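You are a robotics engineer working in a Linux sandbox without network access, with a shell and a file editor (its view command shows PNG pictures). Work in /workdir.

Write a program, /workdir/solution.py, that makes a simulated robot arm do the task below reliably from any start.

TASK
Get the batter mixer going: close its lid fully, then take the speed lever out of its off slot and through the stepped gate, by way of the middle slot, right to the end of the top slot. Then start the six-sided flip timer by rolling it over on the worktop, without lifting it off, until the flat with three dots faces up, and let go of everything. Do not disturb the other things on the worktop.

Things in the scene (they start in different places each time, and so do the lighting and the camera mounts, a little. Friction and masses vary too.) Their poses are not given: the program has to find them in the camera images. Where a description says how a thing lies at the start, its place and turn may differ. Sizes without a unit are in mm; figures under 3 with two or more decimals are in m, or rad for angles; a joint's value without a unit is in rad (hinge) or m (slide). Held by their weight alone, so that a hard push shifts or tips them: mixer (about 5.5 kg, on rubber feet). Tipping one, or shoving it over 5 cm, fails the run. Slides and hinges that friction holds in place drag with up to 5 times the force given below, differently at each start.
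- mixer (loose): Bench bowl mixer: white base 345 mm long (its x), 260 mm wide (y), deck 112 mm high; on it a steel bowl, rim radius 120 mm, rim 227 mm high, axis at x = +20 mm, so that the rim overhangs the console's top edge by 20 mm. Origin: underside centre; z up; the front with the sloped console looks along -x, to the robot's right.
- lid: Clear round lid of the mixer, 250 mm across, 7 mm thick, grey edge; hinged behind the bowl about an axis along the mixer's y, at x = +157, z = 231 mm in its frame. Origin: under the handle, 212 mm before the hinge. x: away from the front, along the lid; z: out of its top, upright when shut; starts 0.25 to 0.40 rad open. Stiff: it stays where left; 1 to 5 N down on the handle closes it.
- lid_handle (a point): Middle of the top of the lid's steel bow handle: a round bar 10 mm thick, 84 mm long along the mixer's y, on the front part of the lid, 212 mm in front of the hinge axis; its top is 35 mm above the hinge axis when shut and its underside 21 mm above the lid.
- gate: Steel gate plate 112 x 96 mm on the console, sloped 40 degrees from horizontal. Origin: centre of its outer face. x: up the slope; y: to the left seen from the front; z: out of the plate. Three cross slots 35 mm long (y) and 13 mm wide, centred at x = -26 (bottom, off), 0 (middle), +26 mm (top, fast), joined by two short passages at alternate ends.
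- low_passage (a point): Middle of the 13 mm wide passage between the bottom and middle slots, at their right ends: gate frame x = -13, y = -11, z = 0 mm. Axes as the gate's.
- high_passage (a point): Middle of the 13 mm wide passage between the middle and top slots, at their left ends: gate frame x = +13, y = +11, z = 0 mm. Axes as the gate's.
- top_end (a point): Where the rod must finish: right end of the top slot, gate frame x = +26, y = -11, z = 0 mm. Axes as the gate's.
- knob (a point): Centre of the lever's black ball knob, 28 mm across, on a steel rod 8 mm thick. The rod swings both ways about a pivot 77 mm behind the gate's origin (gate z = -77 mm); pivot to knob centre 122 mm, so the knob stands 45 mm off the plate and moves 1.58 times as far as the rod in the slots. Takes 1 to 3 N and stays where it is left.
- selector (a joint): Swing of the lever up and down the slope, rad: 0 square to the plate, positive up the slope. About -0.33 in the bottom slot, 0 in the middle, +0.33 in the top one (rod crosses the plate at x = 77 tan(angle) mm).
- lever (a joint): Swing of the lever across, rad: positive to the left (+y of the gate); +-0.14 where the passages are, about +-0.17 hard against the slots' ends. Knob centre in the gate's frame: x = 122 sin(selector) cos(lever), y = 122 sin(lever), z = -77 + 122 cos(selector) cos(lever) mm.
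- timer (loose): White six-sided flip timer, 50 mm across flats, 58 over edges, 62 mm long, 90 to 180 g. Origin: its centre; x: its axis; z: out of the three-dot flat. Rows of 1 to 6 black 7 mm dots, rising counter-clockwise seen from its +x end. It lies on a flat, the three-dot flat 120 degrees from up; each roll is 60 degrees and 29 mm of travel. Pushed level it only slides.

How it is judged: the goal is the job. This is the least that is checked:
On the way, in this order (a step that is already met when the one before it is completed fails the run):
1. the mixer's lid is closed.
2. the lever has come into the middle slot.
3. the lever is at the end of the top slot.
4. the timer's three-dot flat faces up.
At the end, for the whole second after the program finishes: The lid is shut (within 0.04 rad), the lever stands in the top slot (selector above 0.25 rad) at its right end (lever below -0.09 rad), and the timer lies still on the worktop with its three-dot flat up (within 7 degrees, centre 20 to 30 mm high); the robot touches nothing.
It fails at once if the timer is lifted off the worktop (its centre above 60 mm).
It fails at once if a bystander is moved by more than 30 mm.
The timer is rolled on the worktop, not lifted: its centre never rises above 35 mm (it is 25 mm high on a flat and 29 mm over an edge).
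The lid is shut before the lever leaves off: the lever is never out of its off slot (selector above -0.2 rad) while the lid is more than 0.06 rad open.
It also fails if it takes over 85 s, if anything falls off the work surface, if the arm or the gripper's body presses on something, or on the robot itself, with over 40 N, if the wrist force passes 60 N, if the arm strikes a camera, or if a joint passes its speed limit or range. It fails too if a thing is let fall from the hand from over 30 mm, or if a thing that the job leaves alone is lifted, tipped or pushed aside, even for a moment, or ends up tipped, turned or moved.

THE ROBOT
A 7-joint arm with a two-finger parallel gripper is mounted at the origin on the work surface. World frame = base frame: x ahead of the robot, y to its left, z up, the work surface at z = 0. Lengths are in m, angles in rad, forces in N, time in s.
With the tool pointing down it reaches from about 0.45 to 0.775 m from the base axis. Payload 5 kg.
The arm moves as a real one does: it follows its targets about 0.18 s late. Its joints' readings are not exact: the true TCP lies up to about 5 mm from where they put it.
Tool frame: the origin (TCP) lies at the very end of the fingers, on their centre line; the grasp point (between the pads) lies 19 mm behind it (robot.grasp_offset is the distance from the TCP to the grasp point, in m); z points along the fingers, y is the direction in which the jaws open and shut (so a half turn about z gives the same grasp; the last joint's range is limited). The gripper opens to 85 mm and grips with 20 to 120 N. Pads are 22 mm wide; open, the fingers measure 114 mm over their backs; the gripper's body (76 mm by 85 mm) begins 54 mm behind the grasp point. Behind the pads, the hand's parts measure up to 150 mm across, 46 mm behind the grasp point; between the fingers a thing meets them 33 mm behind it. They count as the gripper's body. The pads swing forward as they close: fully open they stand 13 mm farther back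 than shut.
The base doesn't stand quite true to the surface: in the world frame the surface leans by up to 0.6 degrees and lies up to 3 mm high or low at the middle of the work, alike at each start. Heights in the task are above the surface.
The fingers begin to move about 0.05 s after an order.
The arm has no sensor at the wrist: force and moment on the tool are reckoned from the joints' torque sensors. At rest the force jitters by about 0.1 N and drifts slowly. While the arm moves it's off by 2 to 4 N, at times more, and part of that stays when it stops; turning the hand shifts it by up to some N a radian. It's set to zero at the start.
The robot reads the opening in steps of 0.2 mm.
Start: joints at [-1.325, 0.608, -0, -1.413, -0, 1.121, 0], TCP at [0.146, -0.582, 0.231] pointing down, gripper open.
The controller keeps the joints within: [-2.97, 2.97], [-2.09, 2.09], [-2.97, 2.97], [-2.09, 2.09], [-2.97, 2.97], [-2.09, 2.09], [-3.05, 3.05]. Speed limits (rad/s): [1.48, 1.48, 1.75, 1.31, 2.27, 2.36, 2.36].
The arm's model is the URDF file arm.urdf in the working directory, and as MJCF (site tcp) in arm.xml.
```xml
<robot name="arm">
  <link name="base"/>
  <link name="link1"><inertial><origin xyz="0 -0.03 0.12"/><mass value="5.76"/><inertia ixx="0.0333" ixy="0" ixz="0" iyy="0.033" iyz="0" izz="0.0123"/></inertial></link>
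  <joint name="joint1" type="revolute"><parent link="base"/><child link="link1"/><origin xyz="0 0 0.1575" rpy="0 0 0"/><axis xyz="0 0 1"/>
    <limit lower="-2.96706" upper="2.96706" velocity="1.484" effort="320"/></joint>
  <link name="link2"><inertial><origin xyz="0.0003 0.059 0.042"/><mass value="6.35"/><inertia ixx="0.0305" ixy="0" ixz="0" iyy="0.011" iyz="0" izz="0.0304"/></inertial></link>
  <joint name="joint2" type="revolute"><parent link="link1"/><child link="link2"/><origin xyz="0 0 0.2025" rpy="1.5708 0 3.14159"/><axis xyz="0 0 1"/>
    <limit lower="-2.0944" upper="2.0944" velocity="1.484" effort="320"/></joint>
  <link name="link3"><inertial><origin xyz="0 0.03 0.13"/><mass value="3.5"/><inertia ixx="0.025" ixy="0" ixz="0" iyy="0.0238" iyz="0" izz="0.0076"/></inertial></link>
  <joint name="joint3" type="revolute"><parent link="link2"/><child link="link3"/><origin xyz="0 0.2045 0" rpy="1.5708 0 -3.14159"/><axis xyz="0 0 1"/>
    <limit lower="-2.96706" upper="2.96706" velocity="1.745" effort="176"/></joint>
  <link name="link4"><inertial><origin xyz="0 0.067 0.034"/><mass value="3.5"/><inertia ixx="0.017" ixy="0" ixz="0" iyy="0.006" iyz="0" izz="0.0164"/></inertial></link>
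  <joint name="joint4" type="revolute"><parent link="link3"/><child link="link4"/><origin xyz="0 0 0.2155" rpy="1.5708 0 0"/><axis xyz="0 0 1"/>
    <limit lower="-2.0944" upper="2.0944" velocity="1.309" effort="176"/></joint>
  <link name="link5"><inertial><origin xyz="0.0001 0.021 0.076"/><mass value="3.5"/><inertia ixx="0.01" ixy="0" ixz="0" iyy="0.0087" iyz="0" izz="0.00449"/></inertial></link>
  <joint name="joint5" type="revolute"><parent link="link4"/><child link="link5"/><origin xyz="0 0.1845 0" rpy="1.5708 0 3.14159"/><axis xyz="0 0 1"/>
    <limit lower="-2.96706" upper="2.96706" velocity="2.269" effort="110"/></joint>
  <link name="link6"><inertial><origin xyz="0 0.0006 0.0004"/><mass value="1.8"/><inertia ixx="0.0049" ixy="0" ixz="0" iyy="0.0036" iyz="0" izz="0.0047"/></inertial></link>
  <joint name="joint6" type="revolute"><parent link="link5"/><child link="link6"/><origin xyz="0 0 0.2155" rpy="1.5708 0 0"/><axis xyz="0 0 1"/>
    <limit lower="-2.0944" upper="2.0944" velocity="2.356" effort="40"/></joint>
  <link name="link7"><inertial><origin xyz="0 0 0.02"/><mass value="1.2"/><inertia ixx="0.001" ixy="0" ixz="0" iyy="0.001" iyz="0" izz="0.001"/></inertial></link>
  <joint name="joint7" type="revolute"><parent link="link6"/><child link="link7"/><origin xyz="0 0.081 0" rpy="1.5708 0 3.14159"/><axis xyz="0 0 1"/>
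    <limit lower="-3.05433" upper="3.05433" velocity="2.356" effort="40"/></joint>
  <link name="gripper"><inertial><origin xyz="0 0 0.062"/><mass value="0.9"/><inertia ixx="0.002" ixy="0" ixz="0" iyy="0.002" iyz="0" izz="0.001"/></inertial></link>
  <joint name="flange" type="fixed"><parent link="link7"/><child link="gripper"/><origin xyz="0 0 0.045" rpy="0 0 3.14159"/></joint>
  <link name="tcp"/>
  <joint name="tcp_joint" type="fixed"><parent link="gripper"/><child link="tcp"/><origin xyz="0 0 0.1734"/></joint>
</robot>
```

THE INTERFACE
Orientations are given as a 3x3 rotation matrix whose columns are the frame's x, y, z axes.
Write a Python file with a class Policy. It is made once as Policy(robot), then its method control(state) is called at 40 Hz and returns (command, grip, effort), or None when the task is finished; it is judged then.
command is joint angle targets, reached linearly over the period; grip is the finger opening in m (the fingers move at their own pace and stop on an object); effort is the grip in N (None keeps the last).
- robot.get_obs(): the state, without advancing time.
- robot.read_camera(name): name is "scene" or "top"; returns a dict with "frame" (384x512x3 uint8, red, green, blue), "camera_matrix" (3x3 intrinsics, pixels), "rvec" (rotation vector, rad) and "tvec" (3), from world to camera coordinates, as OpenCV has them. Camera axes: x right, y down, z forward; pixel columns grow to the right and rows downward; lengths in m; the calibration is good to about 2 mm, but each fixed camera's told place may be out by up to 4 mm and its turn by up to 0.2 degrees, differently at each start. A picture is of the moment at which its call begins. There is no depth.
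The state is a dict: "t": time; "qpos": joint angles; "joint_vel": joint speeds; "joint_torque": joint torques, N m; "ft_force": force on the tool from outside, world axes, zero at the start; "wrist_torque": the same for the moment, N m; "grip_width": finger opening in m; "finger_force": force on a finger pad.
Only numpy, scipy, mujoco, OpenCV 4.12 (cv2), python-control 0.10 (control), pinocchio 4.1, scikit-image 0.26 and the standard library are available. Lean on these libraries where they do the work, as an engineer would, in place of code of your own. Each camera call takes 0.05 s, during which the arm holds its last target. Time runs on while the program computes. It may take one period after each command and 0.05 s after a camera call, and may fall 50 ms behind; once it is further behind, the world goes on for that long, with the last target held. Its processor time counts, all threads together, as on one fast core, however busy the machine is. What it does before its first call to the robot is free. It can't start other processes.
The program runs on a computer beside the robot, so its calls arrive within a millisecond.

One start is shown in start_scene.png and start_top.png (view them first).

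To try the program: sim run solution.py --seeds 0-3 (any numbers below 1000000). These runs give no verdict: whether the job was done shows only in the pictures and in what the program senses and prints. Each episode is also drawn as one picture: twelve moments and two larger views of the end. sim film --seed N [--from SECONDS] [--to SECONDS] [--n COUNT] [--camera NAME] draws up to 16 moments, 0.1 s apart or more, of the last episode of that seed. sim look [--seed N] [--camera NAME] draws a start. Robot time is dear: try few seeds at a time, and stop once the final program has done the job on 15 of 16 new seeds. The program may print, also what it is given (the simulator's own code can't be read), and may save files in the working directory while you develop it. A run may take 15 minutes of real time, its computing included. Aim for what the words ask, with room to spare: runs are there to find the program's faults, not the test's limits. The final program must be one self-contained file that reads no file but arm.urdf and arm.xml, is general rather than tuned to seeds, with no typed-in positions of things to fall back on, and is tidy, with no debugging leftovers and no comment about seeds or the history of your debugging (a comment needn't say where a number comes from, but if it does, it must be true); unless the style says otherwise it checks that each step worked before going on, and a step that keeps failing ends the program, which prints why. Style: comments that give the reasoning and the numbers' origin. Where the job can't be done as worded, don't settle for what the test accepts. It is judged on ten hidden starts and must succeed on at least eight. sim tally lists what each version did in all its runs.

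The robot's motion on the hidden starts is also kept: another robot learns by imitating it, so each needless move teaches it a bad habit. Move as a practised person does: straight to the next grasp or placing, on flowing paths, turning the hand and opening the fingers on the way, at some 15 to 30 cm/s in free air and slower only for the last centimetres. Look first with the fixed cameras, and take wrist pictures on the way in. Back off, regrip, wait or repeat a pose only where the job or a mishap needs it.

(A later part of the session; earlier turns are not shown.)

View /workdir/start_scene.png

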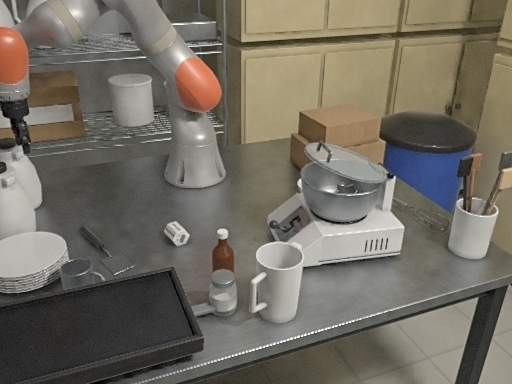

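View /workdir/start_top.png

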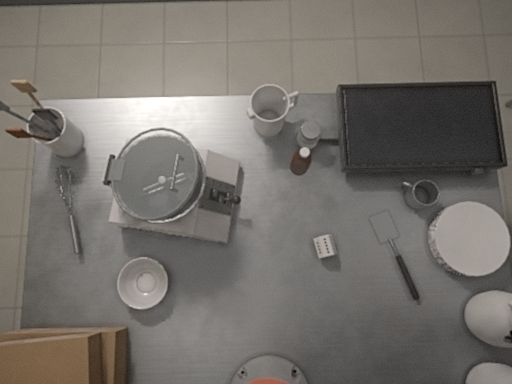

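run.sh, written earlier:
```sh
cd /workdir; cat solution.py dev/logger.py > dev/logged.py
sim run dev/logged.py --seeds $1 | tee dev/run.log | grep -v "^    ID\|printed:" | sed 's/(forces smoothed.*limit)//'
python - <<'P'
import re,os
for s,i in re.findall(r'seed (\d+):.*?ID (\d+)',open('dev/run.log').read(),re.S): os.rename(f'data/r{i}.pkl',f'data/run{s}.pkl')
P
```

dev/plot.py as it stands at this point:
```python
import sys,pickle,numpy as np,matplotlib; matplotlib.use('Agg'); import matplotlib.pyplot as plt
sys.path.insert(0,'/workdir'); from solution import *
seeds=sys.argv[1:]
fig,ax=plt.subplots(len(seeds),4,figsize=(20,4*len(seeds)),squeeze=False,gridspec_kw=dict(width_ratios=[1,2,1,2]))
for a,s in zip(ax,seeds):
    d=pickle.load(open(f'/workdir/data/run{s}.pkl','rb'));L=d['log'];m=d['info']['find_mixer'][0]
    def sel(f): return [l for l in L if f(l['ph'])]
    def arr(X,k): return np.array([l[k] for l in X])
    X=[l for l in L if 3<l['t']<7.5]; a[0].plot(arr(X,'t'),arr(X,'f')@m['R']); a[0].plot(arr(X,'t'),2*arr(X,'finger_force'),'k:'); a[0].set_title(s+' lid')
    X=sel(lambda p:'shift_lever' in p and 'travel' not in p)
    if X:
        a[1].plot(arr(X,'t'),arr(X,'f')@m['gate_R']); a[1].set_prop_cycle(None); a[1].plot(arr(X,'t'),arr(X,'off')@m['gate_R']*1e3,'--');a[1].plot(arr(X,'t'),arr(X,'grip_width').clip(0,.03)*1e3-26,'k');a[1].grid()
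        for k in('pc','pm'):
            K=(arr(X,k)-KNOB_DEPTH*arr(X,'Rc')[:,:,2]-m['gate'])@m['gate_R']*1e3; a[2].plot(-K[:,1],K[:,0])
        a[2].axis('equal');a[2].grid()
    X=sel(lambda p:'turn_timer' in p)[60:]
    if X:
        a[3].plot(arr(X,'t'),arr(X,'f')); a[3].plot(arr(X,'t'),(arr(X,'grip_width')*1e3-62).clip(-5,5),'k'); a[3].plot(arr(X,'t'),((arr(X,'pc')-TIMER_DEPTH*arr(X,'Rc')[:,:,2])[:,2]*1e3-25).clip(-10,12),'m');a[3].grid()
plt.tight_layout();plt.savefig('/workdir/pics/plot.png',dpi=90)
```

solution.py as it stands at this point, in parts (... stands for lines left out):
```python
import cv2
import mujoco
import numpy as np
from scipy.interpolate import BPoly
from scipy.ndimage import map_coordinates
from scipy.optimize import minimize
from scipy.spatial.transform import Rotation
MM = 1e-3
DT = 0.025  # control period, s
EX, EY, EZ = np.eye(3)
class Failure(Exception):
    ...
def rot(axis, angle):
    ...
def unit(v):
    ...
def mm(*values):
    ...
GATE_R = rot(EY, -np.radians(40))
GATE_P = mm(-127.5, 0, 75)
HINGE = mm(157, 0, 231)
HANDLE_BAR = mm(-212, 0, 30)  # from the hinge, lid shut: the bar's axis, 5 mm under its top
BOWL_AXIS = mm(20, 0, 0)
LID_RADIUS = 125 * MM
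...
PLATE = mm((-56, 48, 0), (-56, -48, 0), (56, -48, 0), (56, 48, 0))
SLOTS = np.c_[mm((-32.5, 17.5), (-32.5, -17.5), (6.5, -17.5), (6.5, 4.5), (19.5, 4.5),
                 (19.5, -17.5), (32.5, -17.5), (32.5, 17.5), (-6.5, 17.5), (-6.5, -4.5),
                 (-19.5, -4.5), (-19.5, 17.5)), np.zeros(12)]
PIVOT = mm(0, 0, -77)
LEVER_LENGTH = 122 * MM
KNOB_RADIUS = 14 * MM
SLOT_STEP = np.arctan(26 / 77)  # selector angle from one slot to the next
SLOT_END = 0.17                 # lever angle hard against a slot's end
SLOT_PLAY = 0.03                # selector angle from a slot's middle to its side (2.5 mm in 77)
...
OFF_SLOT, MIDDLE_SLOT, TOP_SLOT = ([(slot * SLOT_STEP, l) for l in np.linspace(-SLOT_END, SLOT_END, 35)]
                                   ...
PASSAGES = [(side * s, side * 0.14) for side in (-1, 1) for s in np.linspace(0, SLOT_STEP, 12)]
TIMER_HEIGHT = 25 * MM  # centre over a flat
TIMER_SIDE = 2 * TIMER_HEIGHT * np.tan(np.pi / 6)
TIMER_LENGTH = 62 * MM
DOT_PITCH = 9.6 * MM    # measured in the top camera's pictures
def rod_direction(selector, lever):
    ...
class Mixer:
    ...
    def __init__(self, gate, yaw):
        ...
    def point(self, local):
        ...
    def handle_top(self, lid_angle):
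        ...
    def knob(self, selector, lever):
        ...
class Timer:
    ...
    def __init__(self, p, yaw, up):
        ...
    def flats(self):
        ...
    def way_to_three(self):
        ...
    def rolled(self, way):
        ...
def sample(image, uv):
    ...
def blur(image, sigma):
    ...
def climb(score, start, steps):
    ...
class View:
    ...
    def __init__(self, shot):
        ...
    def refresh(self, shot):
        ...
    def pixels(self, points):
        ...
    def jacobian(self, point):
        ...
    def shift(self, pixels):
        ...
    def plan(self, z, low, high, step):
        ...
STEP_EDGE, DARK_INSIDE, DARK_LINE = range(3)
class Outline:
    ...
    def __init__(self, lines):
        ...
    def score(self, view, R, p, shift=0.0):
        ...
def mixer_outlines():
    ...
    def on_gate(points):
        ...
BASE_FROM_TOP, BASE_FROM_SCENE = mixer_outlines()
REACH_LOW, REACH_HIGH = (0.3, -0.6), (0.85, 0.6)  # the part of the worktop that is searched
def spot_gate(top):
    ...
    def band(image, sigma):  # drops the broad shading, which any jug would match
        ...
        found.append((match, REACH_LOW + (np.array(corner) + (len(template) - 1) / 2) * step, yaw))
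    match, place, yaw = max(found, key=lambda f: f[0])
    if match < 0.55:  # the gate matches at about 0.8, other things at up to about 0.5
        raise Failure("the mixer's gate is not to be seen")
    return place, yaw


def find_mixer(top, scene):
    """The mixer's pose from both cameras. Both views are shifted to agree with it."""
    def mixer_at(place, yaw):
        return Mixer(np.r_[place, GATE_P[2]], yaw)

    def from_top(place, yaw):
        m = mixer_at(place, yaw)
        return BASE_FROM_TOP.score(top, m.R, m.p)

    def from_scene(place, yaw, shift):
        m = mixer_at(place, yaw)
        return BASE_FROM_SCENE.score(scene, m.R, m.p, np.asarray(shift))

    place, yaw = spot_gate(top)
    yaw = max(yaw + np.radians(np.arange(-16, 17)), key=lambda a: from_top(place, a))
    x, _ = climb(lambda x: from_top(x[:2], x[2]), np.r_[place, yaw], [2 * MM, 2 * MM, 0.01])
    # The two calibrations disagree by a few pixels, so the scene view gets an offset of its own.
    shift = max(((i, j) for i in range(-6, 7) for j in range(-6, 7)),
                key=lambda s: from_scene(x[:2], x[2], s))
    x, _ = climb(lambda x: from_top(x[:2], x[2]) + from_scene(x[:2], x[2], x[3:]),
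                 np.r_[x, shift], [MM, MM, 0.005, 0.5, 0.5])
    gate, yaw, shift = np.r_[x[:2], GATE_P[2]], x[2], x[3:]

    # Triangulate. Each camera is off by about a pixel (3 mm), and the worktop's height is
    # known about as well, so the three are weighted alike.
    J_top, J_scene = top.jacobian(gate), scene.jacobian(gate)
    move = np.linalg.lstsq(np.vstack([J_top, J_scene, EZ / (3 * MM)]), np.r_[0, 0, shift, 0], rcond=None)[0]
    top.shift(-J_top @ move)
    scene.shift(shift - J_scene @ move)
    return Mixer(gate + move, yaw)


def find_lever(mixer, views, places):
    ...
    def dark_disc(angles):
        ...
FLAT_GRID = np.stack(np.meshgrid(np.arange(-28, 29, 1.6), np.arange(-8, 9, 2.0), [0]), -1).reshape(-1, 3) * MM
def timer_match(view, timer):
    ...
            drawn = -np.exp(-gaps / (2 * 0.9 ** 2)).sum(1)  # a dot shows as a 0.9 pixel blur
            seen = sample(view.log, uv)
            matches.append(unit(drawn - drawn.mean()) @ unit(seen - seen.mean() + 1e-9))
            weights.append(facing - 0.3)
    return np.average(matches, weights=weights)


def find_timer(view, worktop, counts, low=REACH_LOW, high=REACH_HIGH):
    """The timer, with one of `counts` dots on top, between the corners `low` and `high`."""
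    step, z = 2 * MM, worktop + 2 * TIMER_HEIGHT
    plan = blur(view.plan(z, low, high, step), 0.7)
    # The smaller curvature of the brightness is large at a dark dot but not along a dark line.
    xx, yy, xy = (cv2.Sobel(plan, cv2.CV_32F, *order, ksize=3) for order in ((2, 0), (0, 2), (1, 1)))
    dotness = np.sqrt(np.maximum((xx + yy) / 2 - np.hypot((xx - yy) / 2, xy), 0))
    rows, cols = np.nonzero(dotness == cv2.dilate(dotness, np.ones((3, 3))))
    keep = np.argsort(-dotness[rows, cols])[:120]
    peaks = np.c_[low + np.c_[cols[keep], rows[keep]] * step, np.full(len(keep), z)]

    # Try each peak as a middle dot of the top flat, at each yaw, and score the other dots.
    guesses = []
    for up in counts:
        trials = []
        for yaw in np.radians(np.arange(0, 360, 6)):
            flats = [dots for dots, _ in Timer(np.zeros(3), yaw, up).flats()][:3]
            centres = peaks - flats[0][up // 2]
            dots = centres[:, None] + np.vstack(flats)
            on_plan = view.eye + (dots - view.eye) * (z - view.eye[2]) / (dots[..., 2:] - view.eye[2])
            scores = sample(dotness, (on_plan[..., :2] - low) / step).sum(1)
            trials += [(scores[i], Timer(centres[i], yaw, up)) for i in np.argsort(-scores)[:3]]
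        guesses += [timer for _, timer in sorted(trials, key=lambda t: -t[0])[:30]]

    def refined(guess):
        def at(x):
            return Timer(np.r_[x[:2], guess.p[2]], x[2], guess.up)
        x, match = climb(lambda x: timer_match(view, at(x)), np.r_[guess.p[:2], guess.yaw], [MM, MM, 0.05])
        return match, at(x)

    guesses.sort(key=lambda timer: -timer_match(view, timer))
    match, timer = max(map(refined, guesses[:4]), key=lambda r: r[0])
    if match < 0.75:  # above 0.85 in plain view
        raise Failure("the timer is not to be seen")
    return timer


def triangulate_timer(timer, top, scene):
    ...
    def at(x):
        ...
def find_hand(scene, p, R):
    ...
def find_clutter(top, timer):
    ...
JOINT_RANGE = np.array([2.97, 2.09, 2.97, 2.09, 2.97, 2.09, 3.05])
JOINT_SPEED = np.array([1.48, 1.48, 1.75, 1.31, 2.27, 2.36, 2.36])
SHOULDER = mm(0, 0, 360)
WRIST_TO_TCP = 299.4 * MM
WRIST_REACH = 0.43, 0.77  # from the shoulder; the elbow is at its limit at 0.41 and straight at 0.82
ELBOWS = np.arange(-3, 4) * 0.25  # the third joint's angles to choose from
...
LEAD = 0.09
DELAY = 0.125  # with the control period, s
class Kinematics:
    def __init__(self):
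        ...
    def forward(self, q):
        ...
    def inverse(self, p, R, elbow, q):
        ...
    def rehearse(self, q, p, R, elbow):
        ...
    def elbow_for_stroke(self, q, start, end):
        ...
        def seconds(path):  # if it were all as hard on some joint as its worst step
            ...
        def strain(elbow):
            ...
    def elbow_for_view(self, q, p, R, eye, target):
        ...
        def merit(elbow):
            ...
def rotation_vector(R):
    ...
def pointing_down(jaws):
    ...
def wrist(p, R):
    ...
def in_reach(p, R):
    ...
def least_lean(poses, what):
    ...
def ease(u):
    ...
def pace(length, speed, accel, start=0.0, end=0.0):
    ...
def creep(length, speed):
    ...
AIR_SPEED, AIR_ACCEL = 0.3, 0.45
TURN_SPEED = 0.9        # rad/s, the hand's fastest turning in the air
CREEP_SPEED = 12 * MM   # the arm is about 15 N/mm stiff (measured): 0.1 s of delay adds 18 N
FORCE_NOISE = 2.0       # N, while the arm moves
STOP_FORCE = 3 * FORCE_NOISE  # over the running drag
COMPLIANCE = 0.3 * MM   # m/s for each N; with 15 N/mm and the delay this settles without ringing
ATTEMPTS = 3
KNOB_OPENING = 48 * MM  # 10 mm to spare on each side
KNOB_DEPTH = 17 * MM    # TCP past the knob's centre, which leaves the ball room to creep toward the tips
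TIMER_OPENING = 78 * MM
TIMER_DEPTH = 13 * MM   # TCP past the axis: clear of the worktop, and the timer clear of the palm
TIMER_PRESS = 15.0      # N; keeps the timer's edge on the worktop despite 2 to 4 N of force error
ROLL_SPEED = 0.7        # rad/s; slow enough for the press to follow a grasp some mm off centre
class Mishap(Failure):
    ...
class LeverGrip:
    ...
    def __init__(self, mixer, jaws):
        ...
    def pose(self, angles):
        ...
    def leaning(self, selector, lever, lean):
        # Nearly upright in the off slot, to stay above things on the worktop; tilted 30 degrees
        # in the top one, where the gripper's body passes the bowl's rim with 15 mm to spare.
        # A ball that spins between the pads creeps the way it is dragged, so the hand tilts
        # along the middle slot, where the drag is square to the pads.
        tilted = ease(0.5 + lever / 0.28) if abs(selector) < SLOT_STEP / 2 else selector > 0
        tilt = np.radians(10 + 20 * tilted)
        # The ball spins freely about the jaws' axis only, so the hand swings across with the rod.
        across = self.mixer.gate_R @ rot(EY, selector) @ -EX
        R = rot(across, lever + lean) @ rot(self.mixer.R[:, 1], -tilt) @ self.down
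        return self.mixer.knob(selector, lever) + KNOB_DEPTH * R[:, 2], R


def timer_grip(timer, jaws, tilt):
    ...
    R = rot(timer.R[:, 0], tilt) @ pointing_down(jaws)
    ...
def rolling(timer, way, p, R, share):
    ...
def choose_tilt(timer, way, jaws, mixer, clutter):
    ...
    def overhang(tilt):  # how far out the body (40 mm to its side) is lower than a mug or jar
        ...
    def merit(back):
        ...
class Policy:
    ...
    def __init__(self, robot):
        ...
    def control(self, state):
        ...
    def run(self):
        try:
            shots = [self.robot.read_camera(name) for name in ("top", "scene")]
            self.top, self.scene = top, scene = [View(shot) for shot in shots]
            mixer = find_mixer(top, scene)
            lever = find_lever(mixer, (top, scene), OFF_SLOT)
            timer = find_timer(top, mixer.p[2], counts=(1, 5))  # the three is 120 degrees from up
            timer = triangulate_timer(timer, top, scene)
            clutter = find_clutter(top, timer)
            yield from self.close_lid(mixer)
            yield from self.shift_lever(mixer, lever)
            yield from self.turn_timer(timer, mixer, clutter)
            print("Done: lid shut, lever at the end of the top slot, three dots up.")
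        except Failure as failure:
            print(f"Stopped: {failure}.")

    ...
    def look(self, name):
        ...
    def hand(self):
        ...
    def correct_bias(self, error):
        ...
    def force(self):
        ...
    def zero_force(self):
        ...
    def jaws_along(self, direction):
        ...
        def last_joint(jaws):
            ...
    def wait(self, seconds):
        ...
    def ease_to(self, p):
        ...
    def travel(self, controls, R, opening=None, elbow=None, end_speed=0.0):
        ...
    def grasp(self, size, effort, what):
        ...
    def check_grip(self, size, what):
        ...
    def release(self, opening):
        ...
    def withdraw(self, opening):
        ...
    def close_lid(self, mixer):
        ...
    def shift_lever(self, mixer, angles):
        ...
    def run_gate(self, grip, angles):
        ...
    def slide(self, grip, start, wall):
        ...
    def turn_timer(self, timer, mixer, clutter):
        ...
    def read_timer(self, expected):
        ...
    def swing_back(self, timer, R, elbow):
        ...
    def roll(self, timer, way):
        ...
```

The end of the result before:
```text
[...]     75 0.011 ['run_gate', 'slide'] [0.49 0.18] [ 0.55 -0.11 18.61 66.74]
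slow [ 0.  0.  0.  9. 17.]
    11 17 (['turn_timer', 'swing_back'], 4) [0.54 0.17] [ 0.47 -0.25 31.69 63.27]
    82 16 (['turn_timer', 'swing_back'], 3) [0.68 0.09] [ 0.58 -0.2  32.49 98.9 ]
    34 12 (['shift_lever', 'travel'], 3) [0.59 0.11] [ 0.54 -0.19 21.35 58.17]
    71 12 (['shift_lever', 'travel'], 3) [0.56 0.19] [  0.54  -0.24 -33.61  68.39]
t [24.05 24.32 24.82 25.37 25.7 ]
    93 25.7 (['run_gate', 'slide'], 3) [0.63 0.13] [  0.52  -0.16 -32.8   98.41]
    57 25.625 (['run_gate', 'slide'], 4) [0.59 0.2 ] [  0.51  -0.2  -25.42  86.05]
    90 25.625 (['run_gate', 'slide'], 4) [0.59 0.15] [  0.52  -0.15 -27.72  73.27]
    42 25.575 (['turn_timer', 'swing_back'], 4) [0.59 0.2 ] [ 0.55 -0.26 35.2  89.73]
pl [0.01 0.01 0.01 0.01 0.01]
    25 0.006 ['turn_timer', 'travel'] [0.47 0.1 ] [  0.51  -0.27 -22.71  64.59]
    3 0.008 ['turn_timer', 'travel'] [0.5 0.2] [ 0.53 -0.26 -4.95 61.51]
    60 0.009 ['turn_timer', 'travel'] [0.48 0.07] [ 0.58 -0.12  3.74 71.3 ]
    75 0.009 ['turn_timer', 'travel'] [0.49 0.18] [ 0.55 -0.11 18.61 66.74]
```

```bash
cd /workdir; sed -i 's/np.radians(10 + 20 \* tilted)/np.radians(10 + 24 * tilted)/; s/tilted 30 degrees$/tilted 34 degrees/' solution.py
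cat > dev/summ.py <<'E'
import sys,pickle,numpy as np,itertools
sys.path.insert(0,'/workdir'); from solution import *
np.set_printoptions(precision=1,suppress=True,linewidth=220,floatmode='fixed')
for s in sys.argv[1:]:
    d=pickle.load(open(f'/workdir/data/run{s}.pkl','rb'));L=d['log'];I=d['info'];m=I['find_mixer'][0]
    G=[(k,list(g)) for k,g in itertools.groupby(L,key=lambda l:tuple(l['ph'][1:]))]
    out=f"{s:>4} bias {L[-1]['bias']*1e3}"
    X=[l for l in L if 'slide' in l['ph']]
    if X: out+=f" off {X[-1]['off']@m['gate_R']*1e3} wmin {min(l['grip_width'] for l in X)*1e3:.1f} Fmax {max(np.linalg.norm(l['f']) for l in X):.0f}"
    for i,(k,g) in enumerate(G):
        if k[-1:]==('roll',):
            c=lambda l:(l['pc']-TIMER_DEPTH*l['Rc'][:,2])[2]*1e3
            z=np.array([l['f'][2] for l in g]); nxt=[l for _,h in G[i+1:] for l in h][3:8]; b=np.mean([l['f'][2] for l in nxt]) if nxt[0]['ph'][-1]!='travel' and nxt[-1]['ph'][-1]!='travel' else np.mean([l['ft_force'][2] for l in nxt])-(g[0]['ft_force']-g[0]['f'])[2]
            true=(z-b*np.linspace(0,1,len(z)))[6:]
            out+=f" | dz {c(g[-1])-c(g[0]):.1f} press {true.min():.0f}..{true.max():.0f} drift {b:.0f}"
    t=I['find_timer'][-1]
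    out+=f" | up {t['up']} match {t['match']:.2f} dyaw {np.degrees(t['yaw']-I['find_timer'][0]['yaw']+np.pi)%360-180:.0f} slow {sum(l['slow'] for l in L)} tilt {np.degrees(I.get('choose_tilt',[]))}"
    try:
        top,sc=View(d['top']),View(d['scene']); M=find_mixer(top,sc); a=find_lever(M,(top,sc),[(x,y) for x in np.arange(.2,.4,.01) for y in np.arange(-.2,.1,.01)]); out+=f" lever {a[0]:.2f} {a[1]:.2f} moved {np.linalg.norm(M.gate-m['gate'])*1e3:.1f}"
    except Failure as e: out+=' '+str(e)
    print(out)
E
bash dev/run.sh 0-3; python dev/plot.py 0 1 2 3; python dev/summ.py 0 1 2 3
```

View /workdir/pics/plot.png

```text
seed 0: ran (28.81 s, 0.31 s of it while the program computed)
  peaks : {'wrist_N': 18.18, 'joint_speed': 0.78}
    Done: lid shut, lever at the end of the top slot, three dots up.
seed 1: ran (28.97 s, 0.32 s of it while the program computed)
  peaks : {'wrist_N': 23.99, 'joint_speed': 0.72}
    Done: lid shut, lever at the end of the top slot, three dots up.
seed 2: ran (31.33 s, 0.36 s of it while the program computed)
  peaks : {'wrist_N': 23.33, 'joint_speed': 0.72}
    Lever, try 1: the gate's wall was not felt.
    Done: lid shut, lever at the end of the top slot, three dots up.
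seed 3: ran (27.9 s, 0.4 s of it while the program computed)
  peaks : {'wrist_N': 22.53, 'joint_speed': 0.65}
    Done: lid shut, lever at the end of the top slot, three dots up.
seed 0 drawn, picture: /workdir/pics/film_38_0.png
seed 1 drawn, picture: /workdir/pics/film_38_1.png
seed 2 drawn, picture: /workdir/pics/film_38_2.png
seed 3 drawn, picture: /workdir/pics/film_38_3.png
4 run
   0 bias [-2.4  1.9 -4.6] off [ 1.7  3.2 -0.8] wmin 26.5 Fmax 15 | dz 0.2 press 7..19 drift 4 | dz -1.1 press 7..19 drift 7 | up 3 match 0.97 dyaw -2 slow 11 tilt [-25.0 -30.0] lever 0.34 -0.18 moved 0.2
   1 bias [0.5 0.3 1.6] off [ 6.8  0.2 -1.1] wmin 25.9 Fmax 18 | dz 2.8 press 10..24 drift -4 | dz 0.4 press 11..24 drift -5 | up 3 match 0.97 dyaw 0 slow 2 tilt [-20.0 -30.0] lever 0.34 -0.17 moved 0.0
   2 bias [-0.3  1.2 -2.9] off [-3.1  0.9  0.8] wmin 26.5 Fmax 22 | dz 2.9 press 13..23 drift -1 | dz 0.5 press 11..23 drift -2 | up 3 match 0.98 dyaw -1 slow 0 tilt [-35.0 -45.0] lever 0.32 -0.18 moved 5.3
   3 bias [-1.8  5.5  0.2] off [ 4.4  5.6 -0.1] wmin 26.5 Fmax 16 | dz 0.2 press 9..22 drift 0 | dz -2.0 press 8..22 drift 0 | up 3 match 0.94 dyaw -1 slow 11 tilt [-30.0 -30.0] lever 0.34 -0.19 moved 0.4
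```

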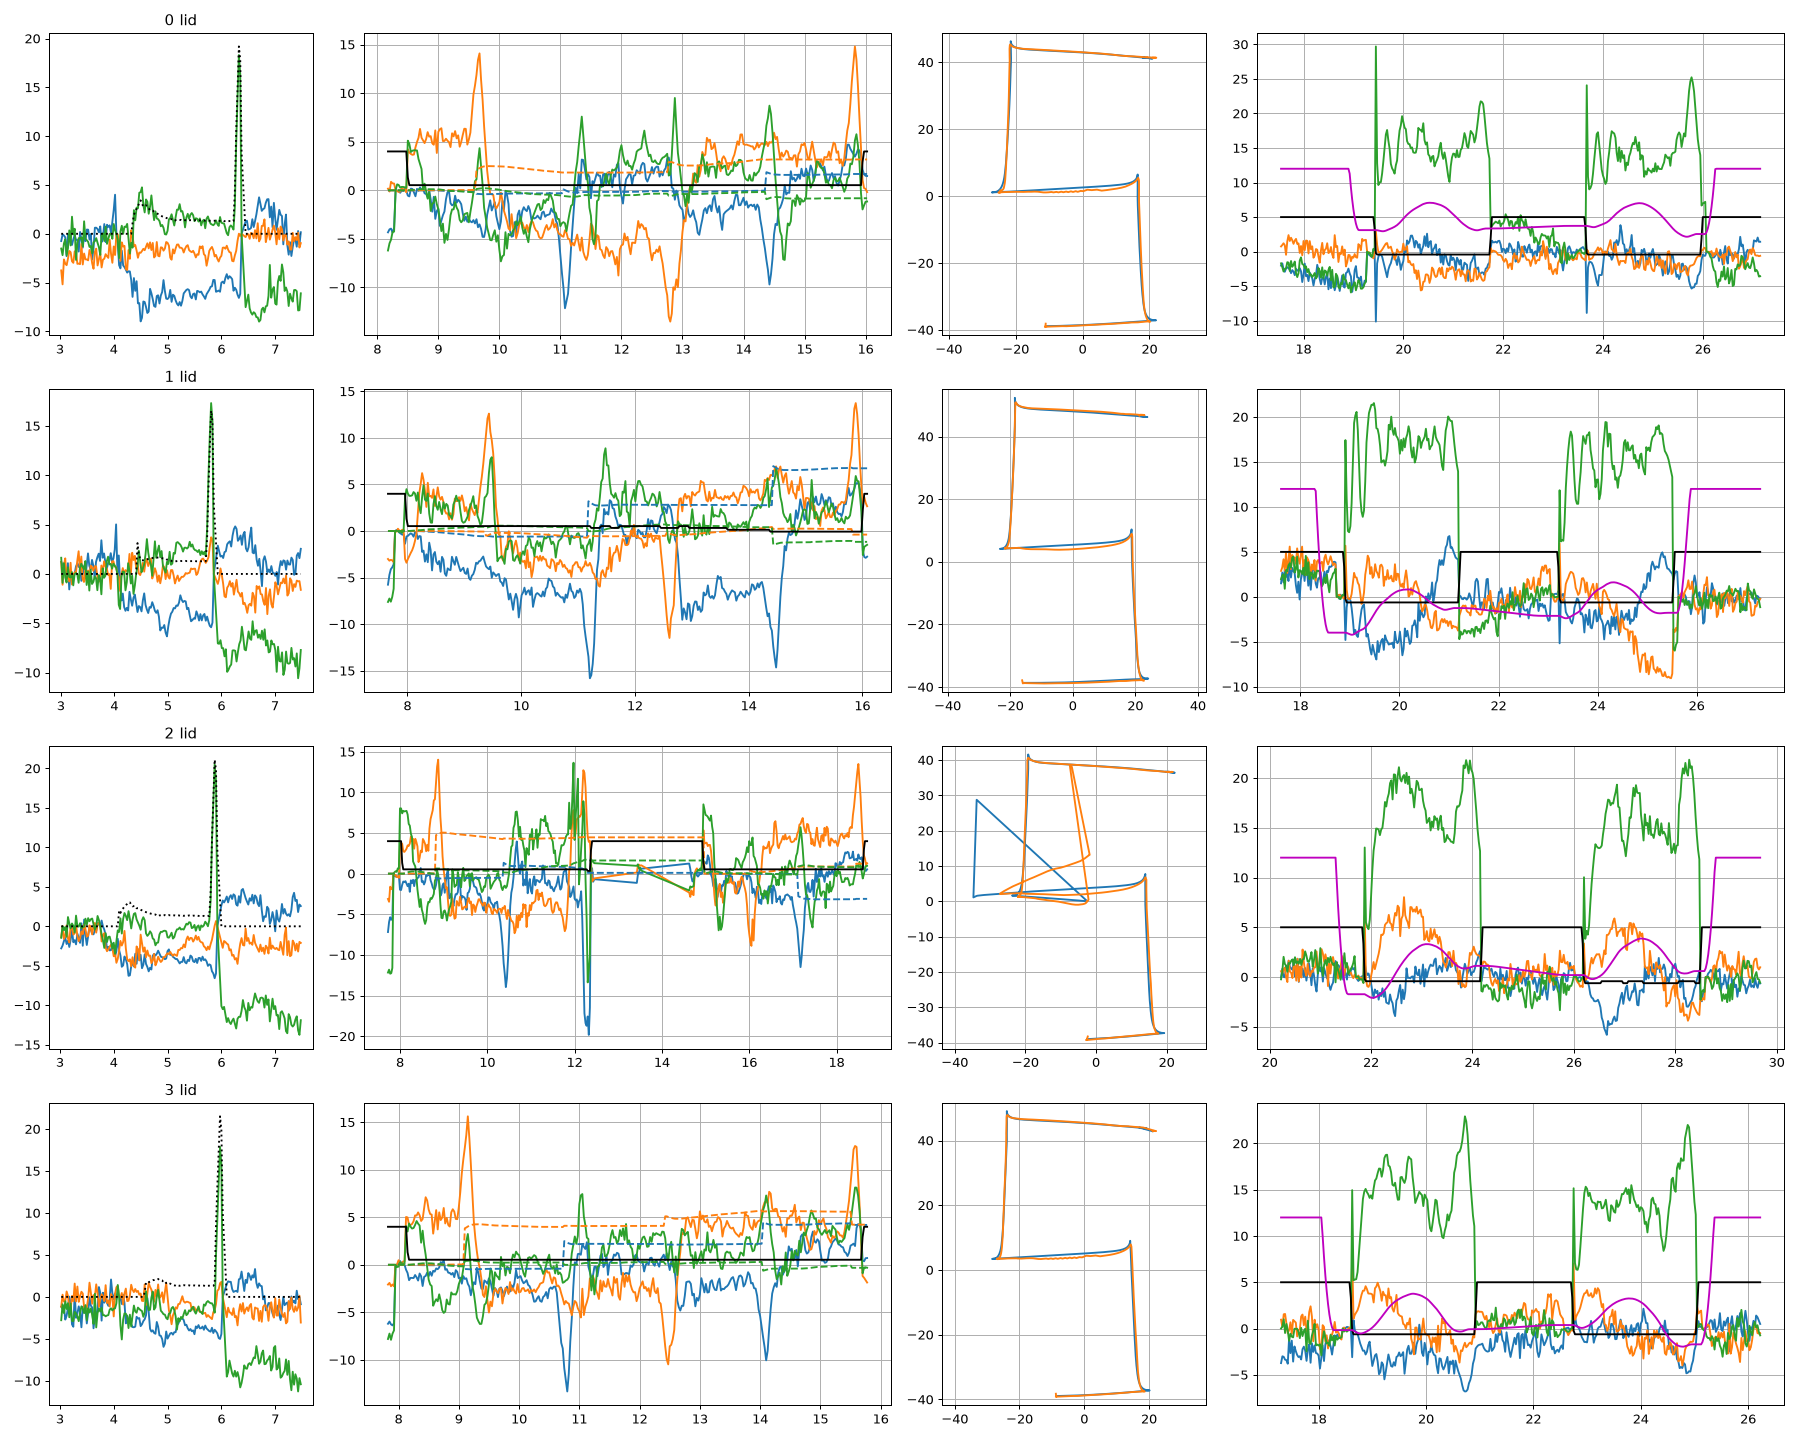

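```bash
cd /workdir; python - <<'E'
import pickle,numpy as np
from solution import *
np.set_printoptions(precision=2,suppress=True,linewidth=200)
d=pickle.load(open('data/run2.pkl','rb'));L=d['log'];m=d['info']['find_mixer'][0]
for l in L:
    if 10.4<l['t']<12.4 and round(l['t']/.025)%3==0: print('%.2f'%l['t'],l['qpos'],(l['pm']-l['pc'])@m['gate_R']*1e3,l['f']@m['gate_R'],l['slow'])
g=pickle.load(open('data/s02.pkl','rb'))
import cv2
a=np.hstack([g['top'][0]['frame'][130:310,100:290],d['top']['frame'][130:310,100:290],np.abs(g['top'][0]['frame'].astype(int)-d['top']['frame'])[130:310,100:290].clip(0,80).astype(np.uint8)*3])
cv2.imwrite('pics/z1.png',cv2.resize(a,None,fx=3,fy=3,interpolation=cv2.INTER_CUBIC)[...,::-1])
E
```

View /workdir/pics/z1.png

```text
10.43 [-0.05  0.77 -0.   -1.6   0.28  1.09  1.54] [ 0.86 -0.94  0.04] [-13.95  -4.91  -1.76] False
10.50 [-0.05  0.77 -0.   -1.61  0.28  1.08  1.53] [ 1.23 -2.78 -0.18] [-7.5  -5.13  0.06] False
10.57 [-0.05  0.76 -0.   -1.62  0.28  1.06  1.53] [ 0.43 -4.86 -0.17] [-1.68 -5.85  3.48] False
10.65 [-0.06  0.74 -0.   -1.66  0.3   1.03  1.52] [-0.42 -6.27  0.07] [ 2.92 -6.96  7.59] False
10.72 [-0.07  0.72 -0.   -1.7   0.35  0.98  1.49] [-0.93 -6.49  0.34] [ 0.45 -5.12  4.54] False
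10.80 [-0.1   0.69 -0.   -1.76  0.44  0.93  1.41] [-1.21 -6.31  0.59] [ 1.5  -5.34  4.33] False
10.88 [-0.14  0.68 -0.   -1.82  0.55  0.89  1.31] [-1.33 -6.14  0.81] [-1.4  -3.83  0.8 ] False
10.95 [-0.18  0.67 -0.   -1.87  0.67  0.85  1.19] [-1.21 -6.07  0.98] [-1.28 -5.17  2.32] False
11.03 [-0.21  0.66 -0.   -1.92  0.78  0.83  1.07] [-0.8  -5.23  0.95] [-2.44 -3.58  5.5 ] False
11.10 [-0.23  0.65 -0.   -1.97  0.88  0.81  0.97] [-0.58 -3.57  0.81] [-1.44 -3.35  4.34] False
11.18 [-0.24  0.65 -0.   -2.    0.93  0.79  0.92] [-0.42 -1.91  0.54] [-0.95 -3.24  4.92] False
11.25 [-0.24  0.64 -0.   -2.01  0.95  0.78  0.9 ] [-0.23 -1.43  0.37] [-0.66 -2.31  6.6 ] False
11.32 [-0.24  0.64 -0.   -2.02  0.96  0.77  0.89] [-0.14 -1.46  0.29] [-1.18 -4.    7.11] False
11.40 [-0.23  0.63 -0.   -2.03  0.97  0.76  0.89] [-0.07 -1.51  0.28] [-0.82 -3.12  5.22] False
11.47 [-0.23  0.63 -0.   -2.03  0.98  0.75  0.88] [-0.04 -1.51  0.29] [-1.59 -4.46  4.27] False
11.55 [-0.23  0.63 -0.   -2.04  0.99  0.74  0.87] [-0.03 -1.5   0.33] [-1.75 -3.8   2.86] False
11.62 [-0.23  0.62 -0.   -2.05  1.    0.73  0.86] [-0.02 -1.49  0.35] [-0.34 -4.    1.08] False
11.70 [-0.23  0.62 -0.   -2.06  1.01  0.72  0.85] [-0.02 -1.48  0.36] [-1.72 -4.97  3.51] False
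11.78 [-0.23  0.62 -0.   -2.07  1.03  0.72  0.84] [-0.01 -1.58  0.39] [ 0.35 -7.07  3.96] False
11.85 [-0.23  0.61 -0.   -2.07  1.04  0.71  0.82] [ 0.37 -2.75  0.53] [-1.26 -2.86  4.82] False
11.93 [-0.23  0.61 -0.   -2.08  1.05  0.7   0.81] [ 1.42 -5.32  0.75] [-2.63  4.63  6.21] False
12.00 [-0.23  0.61 -0.   -2.08  1.07  0.69  0.8 ] [ 2.87 -9.01  1.12] [-3.07  4.33  4.15] False
12.07 [-0.23  0.6  -0.   -2.08  1.08  0.68  0.79] [  4.57 -13.47   1.67] [-4.16  6.8  11.68] False
12.15 [-0.22  0.6   0.   -2.08  1.1   0.68  0.78] [  6.32 -18.2    2.42] [-2.17  7.35  3.05] False
12.22 [-0.22  0.6  -0.   -2.08  1.11  0.67  0.76] [  7.88 -22.8    3.08] [-17.17  12.41   7.33] False
12.30 [-0.22  0.59 -0.   -2.08  1.13  0.66  0.75] [  9.3  -27.48   3.85] [-17.56   4.54 -13.37] False
12.38 [-0.22  0.59 -0.   -2.08  1.14  0.65  0.74] [ 11.01 -31.49   4.41] [0.6  1.44 1.8 ] False
```

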